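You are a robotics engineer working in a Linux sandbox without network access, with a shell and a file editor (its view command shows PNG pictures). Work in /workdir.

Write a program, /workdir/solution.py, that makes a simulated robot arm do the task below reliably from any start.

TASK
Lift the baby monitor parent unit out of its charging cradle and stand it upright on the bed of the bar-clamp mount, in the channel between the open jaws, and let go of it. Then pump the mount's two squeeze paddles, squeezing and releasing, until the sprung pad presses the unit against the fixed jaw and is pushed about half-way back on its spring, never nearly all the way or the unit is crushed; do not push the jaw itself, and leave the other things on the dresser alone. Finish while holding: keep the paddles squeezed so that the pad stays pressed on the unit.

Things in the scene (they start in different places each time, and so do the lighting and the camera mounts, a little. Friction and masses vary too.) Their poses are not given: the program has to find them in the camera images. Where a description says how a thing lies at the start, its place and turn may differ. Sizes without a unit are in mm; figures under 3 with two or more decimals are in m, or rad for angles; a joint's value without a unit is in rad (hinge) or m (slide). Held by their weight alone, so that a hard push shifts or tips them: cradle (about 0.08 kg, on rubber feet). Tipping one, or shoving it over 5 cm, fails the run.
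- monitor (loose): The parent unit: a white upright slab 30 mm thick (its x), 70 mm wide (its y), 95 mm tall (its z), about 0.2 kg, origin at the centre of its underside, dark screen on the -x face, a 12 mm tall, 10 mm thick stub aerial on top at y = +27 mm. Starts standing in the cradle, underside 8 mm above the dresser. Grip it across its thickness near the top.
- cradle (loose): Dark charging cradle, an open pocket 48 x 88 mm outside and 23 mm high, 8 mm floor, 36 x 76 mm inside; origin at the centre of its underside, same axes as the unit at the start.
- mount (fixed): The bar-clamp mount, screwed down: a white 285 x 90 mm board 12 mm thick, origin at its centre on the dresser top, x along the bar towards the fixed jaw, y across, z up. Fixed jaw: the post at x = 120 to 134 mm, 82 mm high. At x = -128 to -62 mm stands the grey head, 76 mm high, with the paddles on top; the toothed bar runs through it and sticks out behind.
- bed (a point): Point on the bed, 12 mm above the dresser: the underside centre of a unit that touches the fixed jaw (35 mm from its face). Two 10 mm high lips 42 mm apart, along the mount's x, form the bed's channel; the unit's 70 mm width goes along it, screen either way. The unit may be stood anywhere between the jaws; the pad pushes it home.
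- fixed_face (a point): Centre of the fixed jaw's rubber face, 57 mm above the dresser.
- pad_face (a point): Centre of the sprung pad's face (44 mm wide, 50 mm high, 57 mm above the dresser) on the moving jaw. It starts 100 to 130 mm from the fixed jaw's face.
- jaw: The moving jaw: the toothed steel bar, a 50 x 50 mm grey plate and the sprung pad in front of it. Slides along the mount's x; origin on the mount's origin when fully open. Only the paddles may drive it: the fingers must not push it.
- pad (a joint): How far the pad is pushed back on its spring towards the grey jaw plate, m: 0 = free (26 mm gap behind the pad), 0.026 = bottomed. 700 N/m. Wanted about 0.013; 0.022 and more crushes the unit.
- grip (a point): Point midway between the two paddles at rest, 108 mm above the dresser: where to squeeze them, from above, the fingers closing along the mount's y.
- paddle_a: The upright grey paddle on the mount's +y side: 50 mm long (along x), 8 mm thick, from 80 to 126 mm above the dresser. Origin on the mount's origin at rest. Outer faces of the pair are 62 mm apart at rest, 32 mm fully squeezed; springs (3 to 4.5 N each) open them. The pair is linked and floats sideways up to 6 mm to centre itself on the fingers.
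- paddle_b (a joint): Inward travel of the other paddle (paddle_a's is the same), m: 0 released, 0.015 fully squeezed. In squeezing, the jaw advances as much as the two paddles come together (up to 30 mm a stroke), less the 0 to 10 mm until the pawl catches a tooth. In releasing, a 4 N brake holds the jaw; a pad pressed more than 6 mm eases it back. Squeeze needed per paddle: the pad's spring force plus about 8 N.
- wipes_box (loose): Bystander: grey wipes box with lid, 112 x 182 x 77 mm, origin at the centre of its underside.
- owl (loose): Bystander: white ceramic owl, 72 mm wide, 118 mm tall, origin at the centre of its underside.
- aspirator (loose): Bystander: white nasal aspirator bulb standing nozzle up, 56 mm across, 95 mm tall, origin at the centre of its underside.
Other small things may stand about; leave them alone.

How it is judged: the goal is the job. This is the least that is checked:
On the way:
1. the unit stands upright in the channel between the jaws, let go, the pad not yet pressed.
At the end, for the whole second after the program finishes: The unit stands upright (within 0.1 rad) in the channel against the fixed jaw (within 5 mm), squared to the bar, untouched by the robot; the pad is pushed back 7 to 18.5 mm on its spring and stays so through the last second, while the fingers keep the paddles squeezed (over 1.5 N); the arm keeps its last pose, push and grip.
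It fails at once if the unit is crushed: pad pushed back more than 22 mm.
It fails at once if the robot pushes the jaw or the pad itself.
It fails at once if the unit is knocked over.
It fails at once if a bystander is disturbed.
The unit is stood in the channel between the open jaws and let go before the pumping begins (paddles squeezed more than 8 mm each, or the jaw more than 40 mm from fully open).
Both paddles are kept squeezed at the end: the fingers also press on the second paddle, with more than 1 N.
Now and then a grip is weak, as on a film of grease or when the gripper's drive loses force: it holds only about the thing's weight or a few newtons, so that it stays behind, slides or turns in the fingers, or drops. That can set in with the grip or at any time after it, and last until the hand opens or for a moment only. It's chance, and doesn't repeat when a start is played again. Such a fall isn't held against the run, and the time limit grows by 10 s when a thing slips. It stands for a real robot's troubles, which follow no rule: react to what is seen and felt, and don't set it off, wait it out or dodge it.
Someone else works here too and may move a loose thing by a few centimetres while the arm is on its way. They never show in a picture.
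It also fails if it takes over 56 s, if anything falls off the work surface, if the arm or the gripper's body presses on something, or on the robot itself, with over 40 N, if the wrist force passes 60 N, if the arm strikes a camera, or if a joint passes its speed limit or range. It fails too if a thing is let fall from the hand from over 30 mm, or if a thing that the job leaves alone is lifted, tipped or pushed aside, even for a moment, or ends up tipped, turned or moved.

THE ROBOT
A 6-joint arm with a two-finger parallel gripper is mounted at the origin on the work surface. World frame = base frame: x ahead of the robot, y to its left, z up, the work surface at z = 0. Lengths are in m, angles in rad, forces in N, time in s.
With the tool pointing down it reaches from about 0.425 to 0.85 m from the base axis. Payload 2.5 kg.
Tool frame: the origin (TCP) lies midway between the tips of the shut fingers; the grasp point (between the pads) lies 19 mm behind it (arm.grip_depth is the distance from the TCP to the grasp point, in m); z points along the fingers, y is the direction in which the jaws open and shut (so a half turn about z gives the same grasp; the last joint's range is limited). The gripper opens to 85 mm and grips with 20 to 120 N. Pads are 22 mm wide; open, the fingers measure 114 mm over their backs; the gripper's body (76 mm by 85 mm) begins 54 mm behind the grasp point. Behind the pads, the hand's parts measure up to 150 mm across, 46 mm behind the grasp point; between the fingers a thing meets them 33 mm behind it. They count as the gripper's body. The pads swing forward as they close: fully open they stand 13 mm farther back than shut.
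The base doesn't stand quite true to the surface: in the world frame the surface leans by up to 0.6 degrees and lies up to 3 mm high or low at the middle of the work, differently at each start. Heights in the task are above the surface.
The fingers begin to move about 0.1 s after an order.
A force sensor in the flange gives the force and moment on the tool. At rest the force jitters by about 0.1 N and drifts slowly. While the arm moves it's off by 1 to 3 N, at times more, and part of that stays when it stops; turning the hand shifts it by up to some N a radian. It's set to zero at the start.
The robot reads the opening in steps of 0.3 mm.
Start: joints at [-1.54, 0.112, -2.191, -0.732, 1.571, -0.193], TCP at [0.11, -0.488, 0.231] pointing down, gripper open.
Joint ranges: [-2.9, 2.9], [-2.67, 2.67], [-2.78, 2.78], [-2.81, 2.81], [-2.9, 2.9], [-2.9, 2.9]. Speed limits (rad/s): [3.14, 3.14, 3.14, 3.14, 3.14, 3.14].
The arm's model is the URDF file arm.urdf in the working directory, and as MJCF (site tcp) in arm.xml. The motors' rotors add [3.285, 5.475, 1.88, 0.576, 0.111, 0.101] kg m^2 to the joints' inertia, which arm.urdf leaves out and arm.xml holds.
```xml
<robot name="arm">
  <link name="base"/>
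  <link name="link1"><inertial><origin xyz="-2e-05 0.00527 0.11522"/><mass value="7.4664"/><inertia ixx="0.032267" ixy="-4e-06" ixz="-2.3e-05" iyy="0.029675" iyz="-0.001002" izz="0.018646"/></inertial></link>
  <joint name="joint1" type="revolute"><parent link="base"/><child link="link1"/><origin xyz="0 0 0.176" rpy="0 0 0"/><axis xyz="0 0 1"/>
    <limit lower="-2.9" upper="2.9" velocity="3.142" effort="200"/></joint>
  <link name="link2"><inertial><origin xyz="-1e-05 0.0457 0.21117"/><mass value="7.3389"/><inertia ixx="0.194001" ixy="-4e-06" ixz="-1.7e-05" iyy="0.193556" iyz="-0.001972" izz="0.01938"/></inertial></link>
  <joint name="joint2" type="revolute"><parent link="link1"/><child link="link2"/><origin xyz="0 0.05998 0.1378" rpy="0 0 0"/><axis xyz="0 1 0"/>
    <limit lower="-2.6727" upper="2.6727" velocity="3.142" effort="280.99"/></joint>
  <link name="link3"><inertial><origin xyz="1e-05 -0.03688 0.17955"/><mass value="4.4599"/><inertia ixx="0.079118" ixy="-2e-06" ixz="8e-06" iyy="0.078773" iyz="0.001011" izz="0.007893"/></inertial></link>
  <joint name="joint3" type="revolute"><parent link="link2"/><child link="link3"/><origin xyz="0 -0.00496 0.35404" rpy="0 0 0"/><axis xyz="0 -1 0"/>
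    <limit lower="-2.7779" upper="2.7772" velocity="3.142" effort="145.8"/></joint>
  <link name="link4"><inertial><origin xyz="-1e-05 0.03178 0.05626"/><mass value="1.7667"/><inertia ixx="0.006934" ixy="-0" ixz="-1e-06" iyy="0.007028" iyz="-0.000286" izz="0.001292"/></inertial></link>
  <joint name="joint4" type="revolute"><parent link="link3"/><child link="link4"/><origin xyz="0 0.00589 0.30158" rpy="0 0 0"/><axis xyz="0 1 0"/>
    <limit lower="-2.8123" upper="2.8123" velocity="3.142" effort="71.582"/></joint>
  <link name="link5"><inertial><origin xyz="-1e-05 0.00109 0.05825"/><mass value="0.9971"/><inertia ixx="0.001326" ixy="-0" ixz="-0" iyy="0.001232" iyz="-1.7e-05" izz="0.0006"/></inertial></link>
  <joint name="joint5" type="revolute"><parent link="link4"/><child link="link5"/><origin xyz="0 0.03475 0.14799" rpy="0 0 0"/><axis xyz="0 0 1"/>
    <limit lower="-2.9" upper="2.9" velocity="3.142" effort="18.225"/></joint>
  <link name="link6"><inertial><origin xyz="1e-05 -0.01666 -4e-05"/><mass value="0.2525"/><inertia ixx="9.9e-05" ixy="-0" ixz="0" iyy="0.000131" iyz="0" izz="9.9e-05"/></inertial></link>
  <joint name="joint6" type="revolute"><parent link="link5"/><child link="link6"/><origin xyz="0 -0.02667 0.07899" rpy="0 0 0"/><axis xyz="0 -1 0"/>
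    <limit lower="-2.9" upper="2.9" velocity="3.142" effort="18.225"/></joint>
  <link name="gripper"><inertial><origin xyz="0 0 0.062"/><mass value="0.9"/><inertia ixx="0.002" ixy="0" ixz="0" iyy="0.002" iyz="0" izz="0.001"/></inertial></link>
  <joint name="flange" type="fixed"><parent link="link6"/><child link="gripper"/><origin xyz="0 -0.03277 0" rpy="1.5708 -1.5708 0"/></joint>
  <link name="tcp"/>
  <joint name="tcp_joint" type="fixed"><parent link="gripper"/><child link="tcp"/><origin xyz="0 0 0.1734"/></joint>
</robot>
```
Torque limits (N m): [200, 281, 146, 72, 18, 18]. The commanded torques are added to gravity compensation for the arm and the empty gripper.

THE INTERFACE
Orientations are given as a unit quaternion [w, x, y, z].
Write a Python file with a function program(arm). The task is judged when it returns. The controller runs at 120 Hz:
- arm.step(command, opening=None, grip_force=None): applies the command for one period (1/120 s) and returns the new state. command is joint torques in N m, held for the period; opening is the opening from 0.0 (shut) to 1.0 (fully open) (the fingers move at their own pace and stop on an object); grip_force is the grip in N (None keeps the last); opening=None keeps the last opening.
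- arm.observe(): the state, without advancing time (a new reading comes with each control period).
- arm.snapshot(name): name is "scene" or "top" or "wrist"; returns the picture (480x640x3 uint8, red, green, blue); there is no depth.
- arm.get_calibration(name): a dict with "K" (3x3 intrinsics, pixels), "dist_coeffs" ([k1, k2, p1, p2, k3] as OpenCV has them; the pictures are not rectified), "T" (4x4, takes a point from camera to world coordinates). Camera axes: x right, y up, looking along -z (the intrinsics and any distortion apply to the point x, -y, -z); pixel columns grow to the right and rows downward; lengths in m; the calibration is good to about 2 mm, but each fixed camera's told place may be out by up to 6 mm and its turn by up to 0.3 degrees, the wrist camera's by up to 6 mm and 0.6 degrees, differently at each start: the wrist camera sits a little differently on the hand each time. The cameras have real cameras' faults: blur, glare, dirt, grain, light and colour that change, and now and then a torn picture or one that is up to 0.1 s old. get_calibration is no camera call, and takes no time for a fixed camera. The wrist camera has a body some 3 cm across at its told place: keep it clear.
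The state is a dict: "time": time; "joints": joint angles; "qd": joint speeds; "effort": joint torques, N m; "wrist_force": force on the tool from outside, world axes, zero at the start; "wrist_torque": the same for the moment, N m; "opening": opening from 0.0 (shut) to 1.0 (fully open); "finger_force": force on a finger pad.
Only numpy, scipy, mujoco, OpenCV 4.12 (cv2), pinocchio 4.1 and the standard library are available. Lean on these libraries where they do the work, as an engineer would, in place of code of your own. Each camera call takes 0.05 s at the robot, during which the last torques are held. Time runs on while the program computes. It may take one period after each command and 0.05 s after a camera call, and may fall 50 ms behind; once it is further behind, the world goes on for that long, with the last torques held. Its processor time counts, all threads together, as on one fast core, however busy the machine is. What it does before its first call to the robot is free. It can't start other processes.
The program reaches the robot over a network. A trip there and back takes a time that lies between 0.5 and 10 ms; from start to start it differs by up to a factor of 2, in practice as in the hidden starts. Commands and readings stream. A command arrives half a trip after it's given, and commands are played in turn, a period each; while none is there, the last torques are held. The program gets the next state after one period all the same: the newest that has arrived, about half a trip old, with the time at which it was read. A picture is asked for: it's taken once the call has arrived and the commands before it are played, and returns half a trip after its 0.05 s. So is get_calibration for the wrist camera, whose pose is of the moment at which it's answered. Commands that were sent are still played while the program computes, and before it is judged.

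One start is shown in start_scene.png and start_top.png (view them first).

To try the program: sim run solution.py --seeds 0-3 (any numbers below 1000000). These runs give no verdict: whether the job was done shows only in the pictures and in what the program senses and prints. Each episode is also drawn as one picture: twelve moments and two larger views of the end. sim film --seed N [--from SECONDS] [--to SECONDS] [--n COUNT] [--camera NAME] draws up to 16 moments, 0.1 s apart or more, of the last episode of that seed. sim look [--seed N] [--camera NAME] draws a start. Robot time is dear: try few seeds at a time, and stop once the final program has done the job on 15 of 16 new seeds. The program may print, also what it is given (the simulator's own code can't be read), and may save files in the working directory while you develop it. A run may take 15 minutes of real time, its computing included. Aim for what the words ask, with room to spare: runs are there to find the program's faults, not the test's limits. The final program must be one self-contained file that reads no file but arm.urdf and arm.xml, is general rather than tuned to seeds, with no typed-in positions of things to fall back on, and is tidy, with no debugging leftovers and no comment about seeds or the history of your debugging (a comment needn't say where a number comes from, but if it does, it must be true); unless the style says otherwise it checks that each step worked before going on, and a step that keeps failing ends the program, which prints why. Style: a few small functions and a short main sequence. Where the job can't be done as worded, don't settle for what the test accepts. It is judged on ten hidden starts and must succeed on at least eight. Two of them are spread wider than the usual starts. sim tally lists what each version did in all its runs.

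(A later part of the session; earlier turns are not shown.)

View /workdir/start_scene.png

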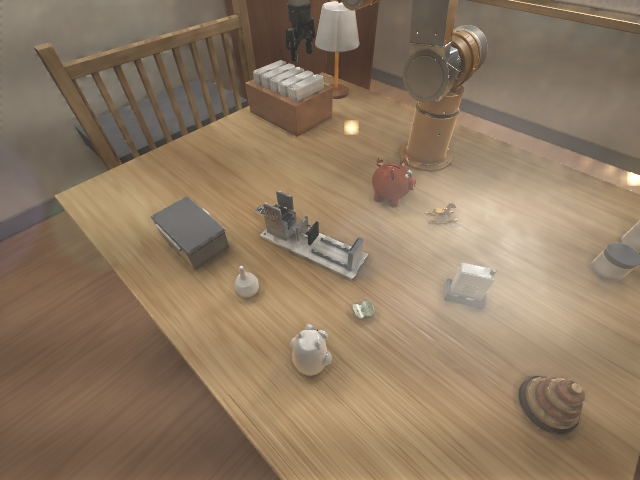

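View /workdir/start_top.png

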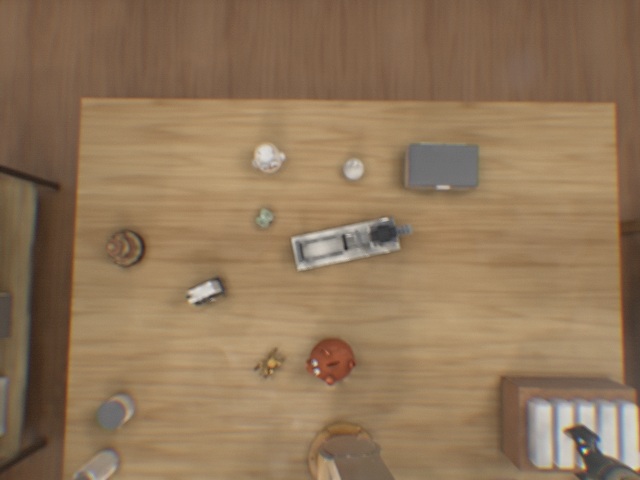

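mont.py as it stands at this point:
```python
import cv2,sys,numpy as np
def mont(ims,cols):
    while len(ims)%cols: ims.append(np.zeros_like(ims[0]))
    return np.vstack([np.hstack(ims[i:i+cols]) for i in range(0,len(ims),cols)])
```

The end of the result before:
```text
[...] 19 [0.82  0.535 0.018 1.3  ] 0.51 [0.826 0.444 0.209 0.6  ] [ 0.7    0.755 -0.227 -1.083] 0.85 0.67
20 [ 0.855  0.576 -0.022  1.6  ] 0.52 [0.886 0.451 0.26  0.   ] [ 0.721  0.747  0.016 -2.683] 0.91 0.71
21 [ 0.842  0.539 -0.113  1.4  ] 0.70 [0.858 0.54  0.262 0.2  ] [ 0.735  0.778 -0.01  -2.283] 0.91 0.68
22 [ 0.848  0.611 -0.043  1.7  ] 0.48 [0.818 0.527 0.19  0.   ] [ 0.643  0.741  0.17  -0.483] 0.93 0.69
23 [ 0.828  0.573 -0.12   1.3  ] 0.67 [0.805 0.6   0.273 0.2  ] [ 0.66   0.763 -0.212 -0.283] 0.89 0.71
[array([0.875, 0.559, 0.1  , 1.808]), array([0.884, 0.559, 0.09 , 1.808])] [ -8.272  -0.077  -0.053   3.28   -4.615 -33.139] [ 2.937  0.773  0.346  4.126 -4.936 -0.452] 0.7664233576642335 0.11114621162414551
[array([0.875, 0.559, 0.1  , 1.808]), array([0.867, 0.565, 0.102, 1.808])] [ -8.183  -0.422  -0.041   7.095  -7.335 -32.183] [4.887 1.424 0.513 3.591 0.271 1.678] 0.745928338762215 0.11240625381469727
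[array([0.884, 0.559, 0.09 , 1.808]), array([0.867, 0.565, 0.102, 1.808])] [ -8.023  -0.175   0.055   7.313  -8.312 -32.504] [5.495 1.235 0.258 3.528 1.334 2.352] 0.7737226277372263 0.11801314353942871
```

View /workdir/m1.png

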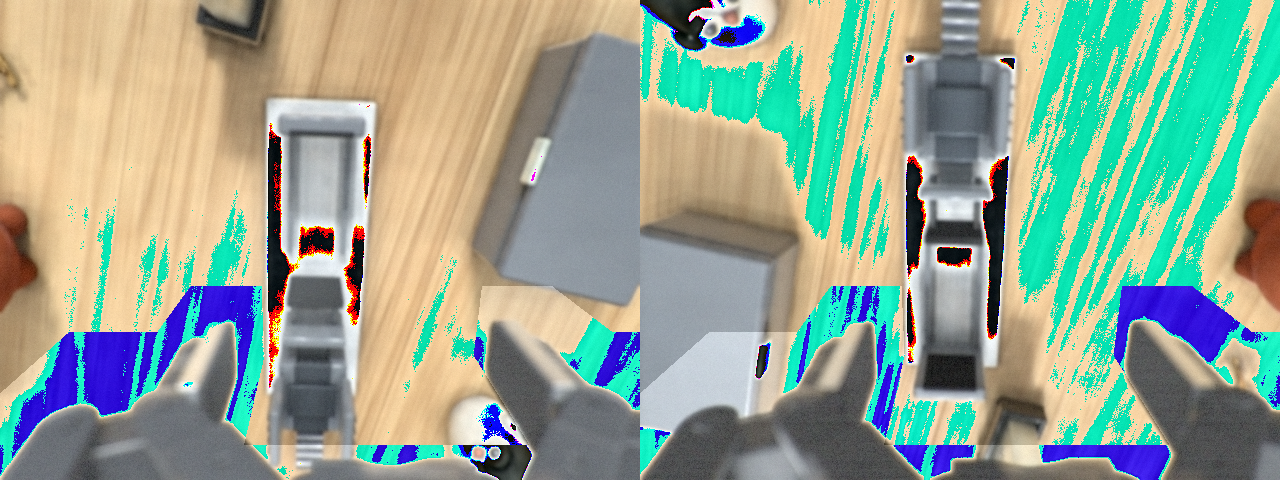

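```bash
cd /workdir; cat > part_b.py <<'E'


def distinct(found, count):
    kept = []
    for score, pose in found:
        if len(kept) < count and all(np.linalg.norm(pose[:2, 3] - other[:2, 3]) > 0.05 for other in kept):
            kept.append(pose)
    return kept

def facing(T):
    """T or its half turn, whichever suits the wrist's range."""
    return T if np.sin(heading(T) - np.arctan2(T[1, 3], T[0, 3])) > 0 else T @ turn(z=np.pi)

def unit_hand(unit):
    return facing(level(unit) @ turn(z=np.pi / 2))

def program(arm):
    np.set_printoptions(precision=3,suppress=True,linewidth=170)
    cv2.setNumThreads(1)
    r = Robot(arm)
    top, scene = r.look("top"), r.look("scene")
    rough = search(top, MOUNT, shift(.6), [(0,-.22),(0,.22)], np.arange(0, 6.28, .12), .27)[0][1]
    c = distinct(search(top, CRADLED_UNIT, shift(.6,0,.008), product((-.13,.13),(-.39,-.13,.13,.39)), np.arange(0,6.28,.25), .14), 4)
    sc = [slide(top, CRADLED_UNIT, p, .01)[0] + slide(scene, CRADLED_UNIT, p, .02)[0] for p in c]
    print(np.array(sc)); unit = c[np.argmax(sc)]
    r.line(shift(.03, 0, .06) @ r.target)
    V = []
    for T in (facing(rough) @ turn(z=-np.pi/2) @ shift(0, .018, .25), facing(rough) @ shift(.0, 0, .28)):
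        r.swing(T @ DOWN); V.append(r.look())
    g = [search(v, MOUNT, rough, [(0,0)], np.arange(-.12,.13,.03), .03)[0] for v in V]
    mount, r.camera_fix, share = fit(V, MOUNT_RIMS, [x[1] for x in g], [.02,.02,.0025,.006,.006,.1], [.0035]*3+[.006]*3)
    print('mount', g[0][0], g[1][0], share, mount[:3,3], heading(mount), between(np.eye(4), r.camera_fix)*1e3)
    mount = level(mount)
    for z in (.2, .135):
        r.width = .07
        r.swing(at_height(unit_hand(unit), z) @ shift(-.01) @ DOWN)
        v = r.look()
        s, guess = search(v, CRADLED_UNIT, unit, product((-.03,0,.03),repeat=2), np.arange(-.4,.41,.1), .02)[0]
        unit, _, share = fit([v], UNIT, [guess], [.01,.01,.002,0,0,.1])
        print('unit', s, share, unit[:3,3], heading(unit), between(guess,unit)*1e3)
    grasp = unit_hand(unit) @ shift(z=.062) @ DOWN
    r.line(at_height(grasp,.135)); print(r.lower(grasp, .1, 6))
    v = r.look(); u2,_,share = fit([v], UNIT, [unit], [.01,.01,.002,0,0,.1]); print('low', share, between(unit,u2)*1e3)
    r.fingers(0, 50); print(r.gap, r.state['finger_force'])
    r.look()
    r.line(shift(z=.02)@grasp); r.look()
    r.line(shift(z=.09)@grasp); r.look()
    place = facing(mount @ shift(.075, 0, .012)) @ shift(z=.062) @ DOWN
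    r.line(shift(z=.086)@place); r.look()
    print(r.lower(shift(z=.012)@place,.1,6)); print(r.lower(shift(z=-.008)@place,.02,3), between(place,r.tool)*1e3)
    r.look()
    r.fingers(.06); r.width=STROKE
    r.line(shift(z=.085)@place); r.look()
    grip = facing(mount @ shift(-.095,0,.108-.0187)) @ DOWN
    r.line(at_height(grip,.16)); r.look(); print(r.lower(grip,.1,6))
    r.fingers(.066, 40)
    for k in range(4):
        r.look(); f=0
        while r.width>.028 and f<17:
            r.width-=.015*DT; r.step(); f=.8*f+.2*r.state['finger_force']
        r.wait(.5); r.look(); print(k,r.width,r.gap,r.state['finger_force'])
        if r.gap>.035: break
        r.fingers(.066)
    r.look('scene')
E
cat > rec.py <<'E'

_program = program
def program(arm):
    import pickle, os
    log={'steps':[], 'pics':[]}
    class P:
        grip_depth=arm.grip_depth
        def observe(s): return arm.observe()
        def step(s,t,o=None,f=None):
            x=arm.step(t,o,f); log['steps'].append((o,f,x)); return x
        def snapshot(s,n): return arm.snapshot(n)
        def get_calibration(s,n): return arm.get_calibration(n)
    init=View.__init__
    def rec(self,image,cal,*a):
        log['pics'].append((image,cal,a,arm.observe()['time'])); init(self,image,cal,*a)
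    View.__init__=rec
    try: _program(P())
    finally:
        n='data/run%d.pkl'%len(os.listdir('data')); pickle.dump(log,open(n,'wb')); print(n)
E
cat part_a.py part_b.py rec.py > dev.py; sim run dev.py --seeds 2
```

```text
seed 2: ran (31.25 s, 1.62 s of it while the program computed)
  peaks (forces smoothed over 0.04 s; joint_speed as a share of its limit): {'wrist_N': 33.61, 'joint_speed': 0.72}
  printed:
    [1.715 1.377 1.179 0.754]
    mount 0.8080517053604126 0.864212691783905 0.6502057613168725 [ 0.487 -0.078 -0.   ] 1.363317688112253 [-0.936  2.301  1.441  3.639  1.522  0.45 ]
    unit 0.7871114611625671 0.8586956521739131 [0.513 0.337 0.008] 0.3260897654389322 [ 0.031 -0.662 -0.33   0.     0.    76.09 ]
    unit 0.8269160389900208 0.8695652173913043 [0.513 0.337 0.008] 0.33293946562086285 [-0.449  2.188  0.161  0.     0.     6.85 ]
    True
    low 0.5 [ -0.806  -0.346   1.043   0.      0.    -12.498]
    0.029354859484777517 51.43733561038971
    True
    False [-0.043  0.393  2.223 -1.877  0.432 -0.246]
    True
    0 0.02837499999999997 0.029354859484777517 38.39517831802368
    1 0.02849999999999997 0.029692271662763465 38.37562143802643
    2 0.03974999999999998 0.04015204918032787 18.40578943490982
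    data/run2.pkl
seed 2 drawn, picture: /workdir/pics/film_3_2.png
1 run
```

```bash
cd /workdir; cat > show.py <<'E'
import pickle,sys
from mont import *
o=pickle.load(open(sys.argv[1],'rb'))
ims=[]
for im,c,a,t in o['pics'][2:]:
    im=cv2.resize(im[:,:,::-1],None,fx=.7,fy=.7,interpolation=cv2.INTER_AREA); cv2.putText(im,'%.1f'%t,(5,20),0,.7,(0,0,255),2); ims.append(im)
cv2.imwrite('m1.png',mont(ims,4))
E
python show.py data/run2.pkl; python -c "
import pickle,numpy as np
np.set_printoptions(precision=1,suppress=True,linewidth=170)
o=pickle.load(open('data/run2.pkl','rb'))
for op,f,s in o['steps'][::10]:
  if s['time']>8.5: print('%.2f %.1f %.1f %.1f'%(s['time'],op*85,s['opening']*85,s['finger_force']),s['wrist_force'])
"
```

View /workdir/m1.png

View /workdir/pics/film_3_2.png

```text
8.69 0.0 69.8 0.0 [-3.1  1.1 -0.1]
8.78 0.0 69.8 0.0 [-2.3  0.6  0.1]
8.86 0.0 59.4 0.0 [-2.4  0.9  0.2]
8.94 0.0 47.2 0.0 [-2.3  0.9 -0. ]
9.03 0.0 34.4 0.0 [-2.5  0.9 -0.1]
9.11 0.0 29.4 51.5 [-3.   1.1  2.7]
9.19 0.0 29.4 51.4 [-2.5  0.9  1.8]
9.28 0.0 29.4 51.6 [-2.7  0.6  2.8]
9.36 0.0 29.4 51.7 [-3.3  0.2  3.8]
9.60 0.0 29.4 50.8 [-2.2  0.3 -6.7]
9.68 0.0 29.4 51.0 [-1.5  0.9  0.2]
9.77 0.0 29.4 51.0 [-1.3  1.4  0.3]
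9.85 0.0 29.4 51.0 [-3.3  0.5 -3.7]
10.09 0.0 29.4 51.0 [-2.1  0.9 -1.4]
10.18 0.0 29.4 51.0 [-3.2  0.8 -5.8]
10.26 0.0 29.4 51.0 [-2.5  0.4 -2.9]
10.34 0.0 29.4 51.0 [-2.6  1.1 -0.6]
10.43 0.0 29.4 51.0 [-2.8  0.9 -0.1]
10.51 0.0 29.4 51.0 [-2.5  1.1  0.2]
10.59 0.0 29.4 51.0 [-2.8  0.7 -3.1]
10.68 0.0 29.4 51.0 [-1.8  1.7 -1.4]
10.93 0.0 29.4 51.0 [-2.4  0.7 -1.9]
11.01 0.0 29.4 51.0 [-2.5  1.4 -1.5]
11.09 0.0 29.4 51.0 [-2.6  2.1 -1.4]
11.18 0.0 29.4 51.0 [-2.6  2.2 -1.9]
11.26 0.0 29.4 51.0 [-2.   2.4 -1.9]
11.34 0.0 29.4 51.0 [-2.9  2.4 -2.5]
11.43 0.0 29.4 51.0 [-2.2  2.7 -1.6]
11.51 0.0 29.4 51.0 [-2.6  2.4 -1.9]
11.59 0.0 29.4 51.0 [-1.8  2.1 -2.2]
11.68 0.0 29.4 51.0 [-3.5  1.4 -2.3]
11.76 0.0 29.4 51.0 [-1.8  2.4 -1.4]
11.84 0.0 29.4 51.0 [-2.   0.6 -2. ]
11.93 0.0 29.4 51.0 [-2.4  1.3 -1.4]
12.01 0.0 29.4 51.0 [-2.6  0.8 -1.3]
12.09 0.0 29.4 51.0 [-2.9  1.5 -1.6]
12.18 0.0 29.4 51.0 [-1.8  1.3 -2.4]
12.26 0.0 29.4 51.0 [-2.   0.3 -2. ]
12.34 0.0 29.4 51.0 [-1.9  0.8 -1.7]
12.43 0.0 29.4 51.0 [-2.1  1.6 -2. ]
12.51 0.0 29.4 51.0 [-2.   1.2 -1.8]
12.59 0.0 29.4 51.0 [-2.3  1.6 -2.2]
12.68 0.0 29.4 51.0 [-2.2  1.5 -1.8]
12.92 0.0 29.4 51.0 [-2.4  1.6 -1.7]
13.00 0.0 29.4 51.0 [-2.   1.3 -1.9]
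13.08 0.0 29.4 51.0 [-1.9  1.5 -0.6]
13.17 0.0 29.4 51.0 [-2.   1.6 -0. ]
13.25 0.0 29.4 51.0 [-2.3  2.5 -0.2]
13.33 0.0 29.4 51.0 [-2.2  1.6 -1.8]
13.42 0.0 29.4 51.0 [-2.5  1.3 -2.2]
13.50 0.0 29.4 51.0 [-1.9  1.5 -2.5]
13.58 0.0 29.4 51.0 [-2.3  1.1 -3. ]
13.67 0.0 29.4 51.0 [-1.5  1.7 -2.2]
13.75 0.0 29.4 51.0 [-1.7  2.  -1.2]
13.83 0.0 29.4 51.0 [-1.9  1.6 -1.6]
13.92 0.0 29.4 51.0 [-1.4  1.7 -1.5]
14.00 0.0 29.4 51.0 [-2.3  1.4 -2. ]
14.08 0.0 29.4 51.0 [-2.1  1.7 -1.5]
14.17 0.0 29.4 51.0 [-1.4  1.4 -1.2]
14.25 0.0 29.4 51.0 [-1.9  1.6 -1.6]
14.33 0.0 29.4 51.0 [-2.   2.2 -1.5]
14.42 0.0 29.4 51.0 [-1.7  1.7 -1.8]
14.50 0.0 29.4 51.3 [-1.8  1.1  1.4]
14.58 0.0 29.4 51.7 [-2.3  1.6  2.7]
14.82 60.0 29.4 51.7 [-2.4  1.4  3. ]
14.91 60.0 36.4 0.0 [-2.4  1.7 -0.1]
14.99 60.0 48.6 0.0 [-2.2  1.7  0.4]
15.07 60.0 59.4 0.0 [-2.3  1.9  0.1]
15.16 60.0 60.1 0.0 [-2.6  2.1  0.2]
15.24 85.0 60.1 0.0 [-1.9  1.9 -0.6]
15.32 85.0 62.4 0.0 [-2.8  2.2 -2.1]
15.41 85.0 73.9 0.0 [-2.   1.5 -0.6]
15.49 85.0 84.0 0.0 [-2.6  1.7  1.1]
15.57 85.0 85.0 0.0 [-2.6  1.9  1.9]
15.66 85.0 85.0 0.0 [-2.   1.7  1.6]
15.74 85.0 85.0 0.0 [-2.   1.7 -0.5]
15.82 85.0 85.0 0.0 [-2.1  2.2  0.4]
16.07 85.0 85.0 0.0 [-2.4  2.   0.3]
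16.16 85.0 85.0 0.0 [-2.1  3.6 -0.1]
16.24 85.0 85.0 0.0 [-1.3  3.2 -0. ]
16.32 85.0 85.0 0.0 [-1.4  3.2  0.5]
16.41 85.0 85.0 0.0 [-1.6  2.2  0.1]
16.49 85.0 85.0 0.0 [-2.   0.8 -0.5]
16.57 85.0 85.0 0.0 [-2.3  0.2 -0.4]
16.66 85.0 85.0 0.0 [-1.9  0.6 -0. ]
16.74 85.0 85.0 0.0 [-2.9 -0.1  0.4]
16.82 85.0 85.0 0.0 [-3.   0.7  0.2]
16.91 85.0 85.0 0.0 [-1.9  1.5  0.5]
16.99 85.0 85.0 0.0 [-2.1  1.5  0.2]
17.23 85.0 85.0 0.0 [-2.2  1.7 -0.2]
17.32 85.0 85.0 0.0 [-2.3  1.8 -0.1]
17.40 85.0 85.0 0.0 [-2.3  1.9  0.8]
17.48 85.0 85.0 0.0 [-2.   1.4  0.6]
17.57 85.0 85.0 0.0 [-1.8  1.9  0.8]
17.65 85.0 85.0 0.0 [-2.   1.3  0.7]
17.73 85.0 85.0 0.0 [-2.5  1.4 -0.6]
17.82 85.0 85.0 0.0 [-1.6  1.5 -0.7]
17.90 85.0 85.0 0.0 [-2.5  1.6 -0.6]
17.98 85.0 85.0 0.0 [-2.2  1.7  0.1]
18.07 66.0 85.0 0.0 [-1.9  1.4  0.7]
18.15 66.0 81.7 0.0 [-2.2  1.7 -0.1]
18.23 66.0 70.5 0.0 [-2.   1.7  0.6]
18.32 66.0 66.1 0.0 [-1.7  1.8  0.2]
18.40 66.0 66.1 0.0 [-1.9  1.9  0.4]
18.48 66.0 66.1 0.0 [-2.1  1.8  0.5]
18.73 65.5 66.1 0.0 [-2.   2.   0.7]
18.81 64.2 65.8 0.0 [-2.1  1.7  0.6]
18.89 63.0 64.8 0.0 [-2.3  1.9  0.8]
18.98 61.8 63.4 0.0 [-2.1  2.   0.5]
19.06 60.5 62.1 0.1 [-2.1  1.9  0.7]
19.14 59.2 61.1 2.9 [-2.4  1.8  2.9]
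19.23 58.0 59.7 3.1 [-2.3  2.   4.7]
19.31 56.7 58.7 7.6 [-3.   2.   8.2]
19.39 55.5 57.4 7.4 [-3.6  2.3 11.6]
19.48 54.2 56.0 7.4 [-4.1  2.5 13.7]
19.56 53.0 55.0 7.4 [-3.5  2.3 12.6]
19.64 51.7 53.6 7.5 [-3.   1.7 12.9]
19.73 50.5 52.3 7.6 [-2.3  0.8 13.3]
19.81 49.2 50.9 7.6 [-1.9  1.  13.2]
19.89 48.0 49.9 7.7 [-1.5  0.4 13.1]
19.98 46.7 48.6 7.8 [-0.8  0.1 13.7]
20.06 45.5 47.2 7.8 [-0.7  0.2 13.6]
20.14 44.2 46.2 7.9 [-0.4 -0.3 13.6]
20.23 43.0 44.9 8.0 [-0.4 -0.2 13.4]
20.31 41.7 43.5 8.0 [-0.2 -0.7 13.9]
20.39 40.5 42.5 8.1 [-0.3 -0.5 13.7]
20.48 39.2 41.2 8.2 [-2.6 -0.2 13.6]
20.56 38.0 39.8 8.2 [-2.7  0.1 14.3]
20.64 36.7 38.5 8.2 [-3.2  0.5 14.5]
20.73 35.5 37.5 8.4 [-2.8  0.6 14.1]
20.81 34.2 36.1 8.4 [-3.8  0.5 15.9]
20.89 33.0 34.8 8.4 [-3.1  0.5 14.4]
20.98 31.7 33.7 8.5 [-3.5  0.8 15.6]
21.06 30.5 32.4 8.6 [-3.2  1.1 14.8]
21.14 29.2 31.0 13.2 [-3.3  1.  14.9]
21.23 28.4 30.4 27.5 [-4.6  0.9 17. ]
21.31 28.4 29.4 38.4 [-4.2  1.1 16.6]
21.39 28.4 29.4 38.4 [-4.4  1.3 16.5]
21.48 28.4 29.4 38.4 [-4.4  1.5 16.4]
21.56 28.4 29.4 38.4 [-4.5  1.4 16.3]
21.64 28.4 29.4 38.4 [-3.9  1.4 16.3]
21.73 28.4 29.4 38.4 [-4.   1.5 16.1]
21.81 28.4 29.4 38.4 [-4.5  1.5 16.2]
22.06 66.0 29.4 38.4 [-4.2  1.  16. ]
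22.14 66.0 32.1 4.3 [-1.9  0.8  8.6]
22.23 66.0 43.9 0.0 [-2.5  2.1 -0.9]
22.31 66.0 56.3 5.1 [ 4.8 -2.3 -4.7]
22.39 66.0 65.8 0.0 [-1.7  1.2  0.4]
22.48 66.0 66.1 0.0 [-2.4  1.1 -0.1]
22.56 66.0 66.1 0.0 [-2.3  1.2 -0.1]
22.64 66.0 66.1 0.0 [-2.4  1.3  0.1]
22.88 65.6 66.1 0.0 [-2.1  1.3 -0.2]
22.97 64.4 65.8 0.0 [-2.4  1.3 -0. ]
23.05 63.1 64.8 0.0 [-2.7  1.6  0.3]
23.13 61.9 63.4 0.0 [-2.6  1.6  0.2]
23.22 60.6 62.4 1.5 [-3.8  3.7  1.5]
23.30 59.4 61.1 0.3 [-1.5  2.9  0.5]
23.38 58.1 59.7 3.4 [-2.4  1.8  2.3]
23.47 56.9 58.7 3.3 [-2.6  1.5  3.5]
23.55 55.6 57.4 3.3 [-2.6  1.7  5.1]
23.63 54.4 56.0 3.3 [-2.6  1.7  6. ]
23.72 53.1 55.0 3.4 [-2.7  1.8  6.1]
23.80 51.9 53.6 5.3 [-2.6  1.7  7.5]
23.88 50.6 52.3 7.8 [-3.4  1.8 10. ]
23.97 49.4 51.3 7.7 [-4.4  2.3 11.8]
24.05 48.1 49.9 7.7 [-4.8  2.7 14.1]
24.13 46.9 48.6 7.7 [-0.5  1.5 12.1]
24.22 45.6 47.6 7.8 [-0.4  1.4 13.7]
24.30 44.4 46.2 7.8 [-2.8  1.6 13.9]
24.38 43.1 44.9 8.0 [-1.8  0.9 14.3]
24.47 41.9 43.9 8.3 [-1.1  0.  14.5]
24.55 40.6 42.5 8.4 [-0.5  0.2 14.9]
24.63 39.4 41.2 8.6 [-0.5  0.1 15.2]
24.72 38.1 40.2 8.6 [-0.1 -0.3 15.2]
24.80 36.9 38.8 8.6 [ 0.1 -0.2 15.2]
24.88 35.6 37.5 8.7 [-0.2 -0.  16.2]
24.97 34.4 36.1 8.7 [ 0.1 -0.2 15.3]
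25.05 33.1 35.1 9.5 [-0.2 -0.6 16.2]
25.13 31.9 33.7 10.4 [-0.3 -0.3 17.9]
25.22 30.6 32.4 11.2 [-0.6 -0.1 19.2]
25.30 29.4 31.4 13.4 [-1.1 -0.2 20.6]
25.38 28.5 30.4 26.7 [-1.9 -0.4 23.9]
25.47 28.5 29.7 37.7 [-3. -0. 26.]
25.55 28.5 29.7 37.8 [-3.  -0.6 27.1]
25.63 28.5 29.7 37.9 [-2.3 -0.7 28.1]
25.72 28.5 29.7 38.0 [-2.3 -1.1 28.9]
25.80 28.5 29.7 38.1 [-2.3 -1.4 30. ]
25.88 28.5 29.7 38.1 [-2.1 -1.6 30.6]
25.97 28.5 29.7 38.2 [-2.6 -1.8 31.5]
26.21 66.0 29.7 38.4 [-1.6 -2.8 33.7]
26.29 66.0 32.1 5.8 [ 1.9 -1.3 16.2]
26.38 66.0 44.2 0.5 [-3.   1.3 -2.3]
26.46 66.0 56.3 0.0 [-2.1  1.2  0.5]
26.54 66.0 65.8 0.0 [-2.8  0.6 -0.7]
26.62 66.0 66.1 0.0 [-2.1  1.3  0.4]
26.71 66.0 66.1 0.0 [-2.3  1.4 -0.3]
26.79 66.0 66.1 0.0 [-2.5  1.4  0.3]
27.04 65.6 66.1 0.0 [-2.5  1.6 -0.1]
27.12 64.4 65.8 0.0 [-2.5  1.5 -0.2]
27.21 63.1 64.8 0.0 [-2.4  1.4  0. ]
27.29 61.9 63.4 0.0 [-2.4  1.6  0.2]
27.38 60.6 62.4 0.0 [-2.6  1.3 -0.1]
27.46 59.4 61.1 2.9 [-2.7  1.1  2.3]
27.54 58.1 59.7 2.9 [-2.4  1.6  4.1]
27.62 56.9 58.7 3.0 [-2.3  1.6  4.9]
27.71 55.6 57.4 6.4 [-2.7  1.9  7.1]
27.79 54.4 56.3 7.5 [-3.5  2.2 10.1]
27.88 53.1 55.0 8.7 [-4.6  2.3 12.6]
27.96 51.9 53.6 9.3 [-5.2  3.  14.4]
28.04 50.6 52.6 10.2 [-5.9  3.1 16.9]
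28.12 49.4 51.3 11.1 [-6.7  4.  18.7]
28.21 48.1 49.9 11.8 [-6.7  3.9 21.7]
28.29 46.9 48.9 12.7 [-6.2  3.2 22.1]
28.38 45.6 47.6 13.5 [-5.5  3.  23.6]
28.46 44.4 46.2 14.3 [-5.2  2.3 25.3]
28.54 43.1 45.2 15.2 [-4.4  1.6 26.6]
28.62 41.9 43.9 16.0 [-4.1  1.1 27.9]
28.71 40.6 42.9 16.8 [-3.8  0.  29.9]
28.79 39.7 41.5 17.7 [-3.5  0.2 31.5]
28.88 39.7 40.2 18.3 [-3.1 -0.3 32.2]
28.96 39.7 40.2 18.4 [-2.8 -1.5 32.3]
29.04 39.7 40.2 18.4 [-2.3 -2.2 32.2]
29.12 39.7 40.2 18.4 [-1.6 -3.1 31.9]
29.21 39.7 40.2 18.4 [-1.1 -3.8 31.6]
29.29 39.7 40.2 18.4 [-0.9 -4.2 31.5]
29.38 39.7 40.2 18.4 [-0.6 -4.4 31.6]
29.62 39.7 40.2 18.4 [-0.1 -5.  31.1]
29.70 39.7 40.2 18.4 [-0.1 -4.8 31.1]
```

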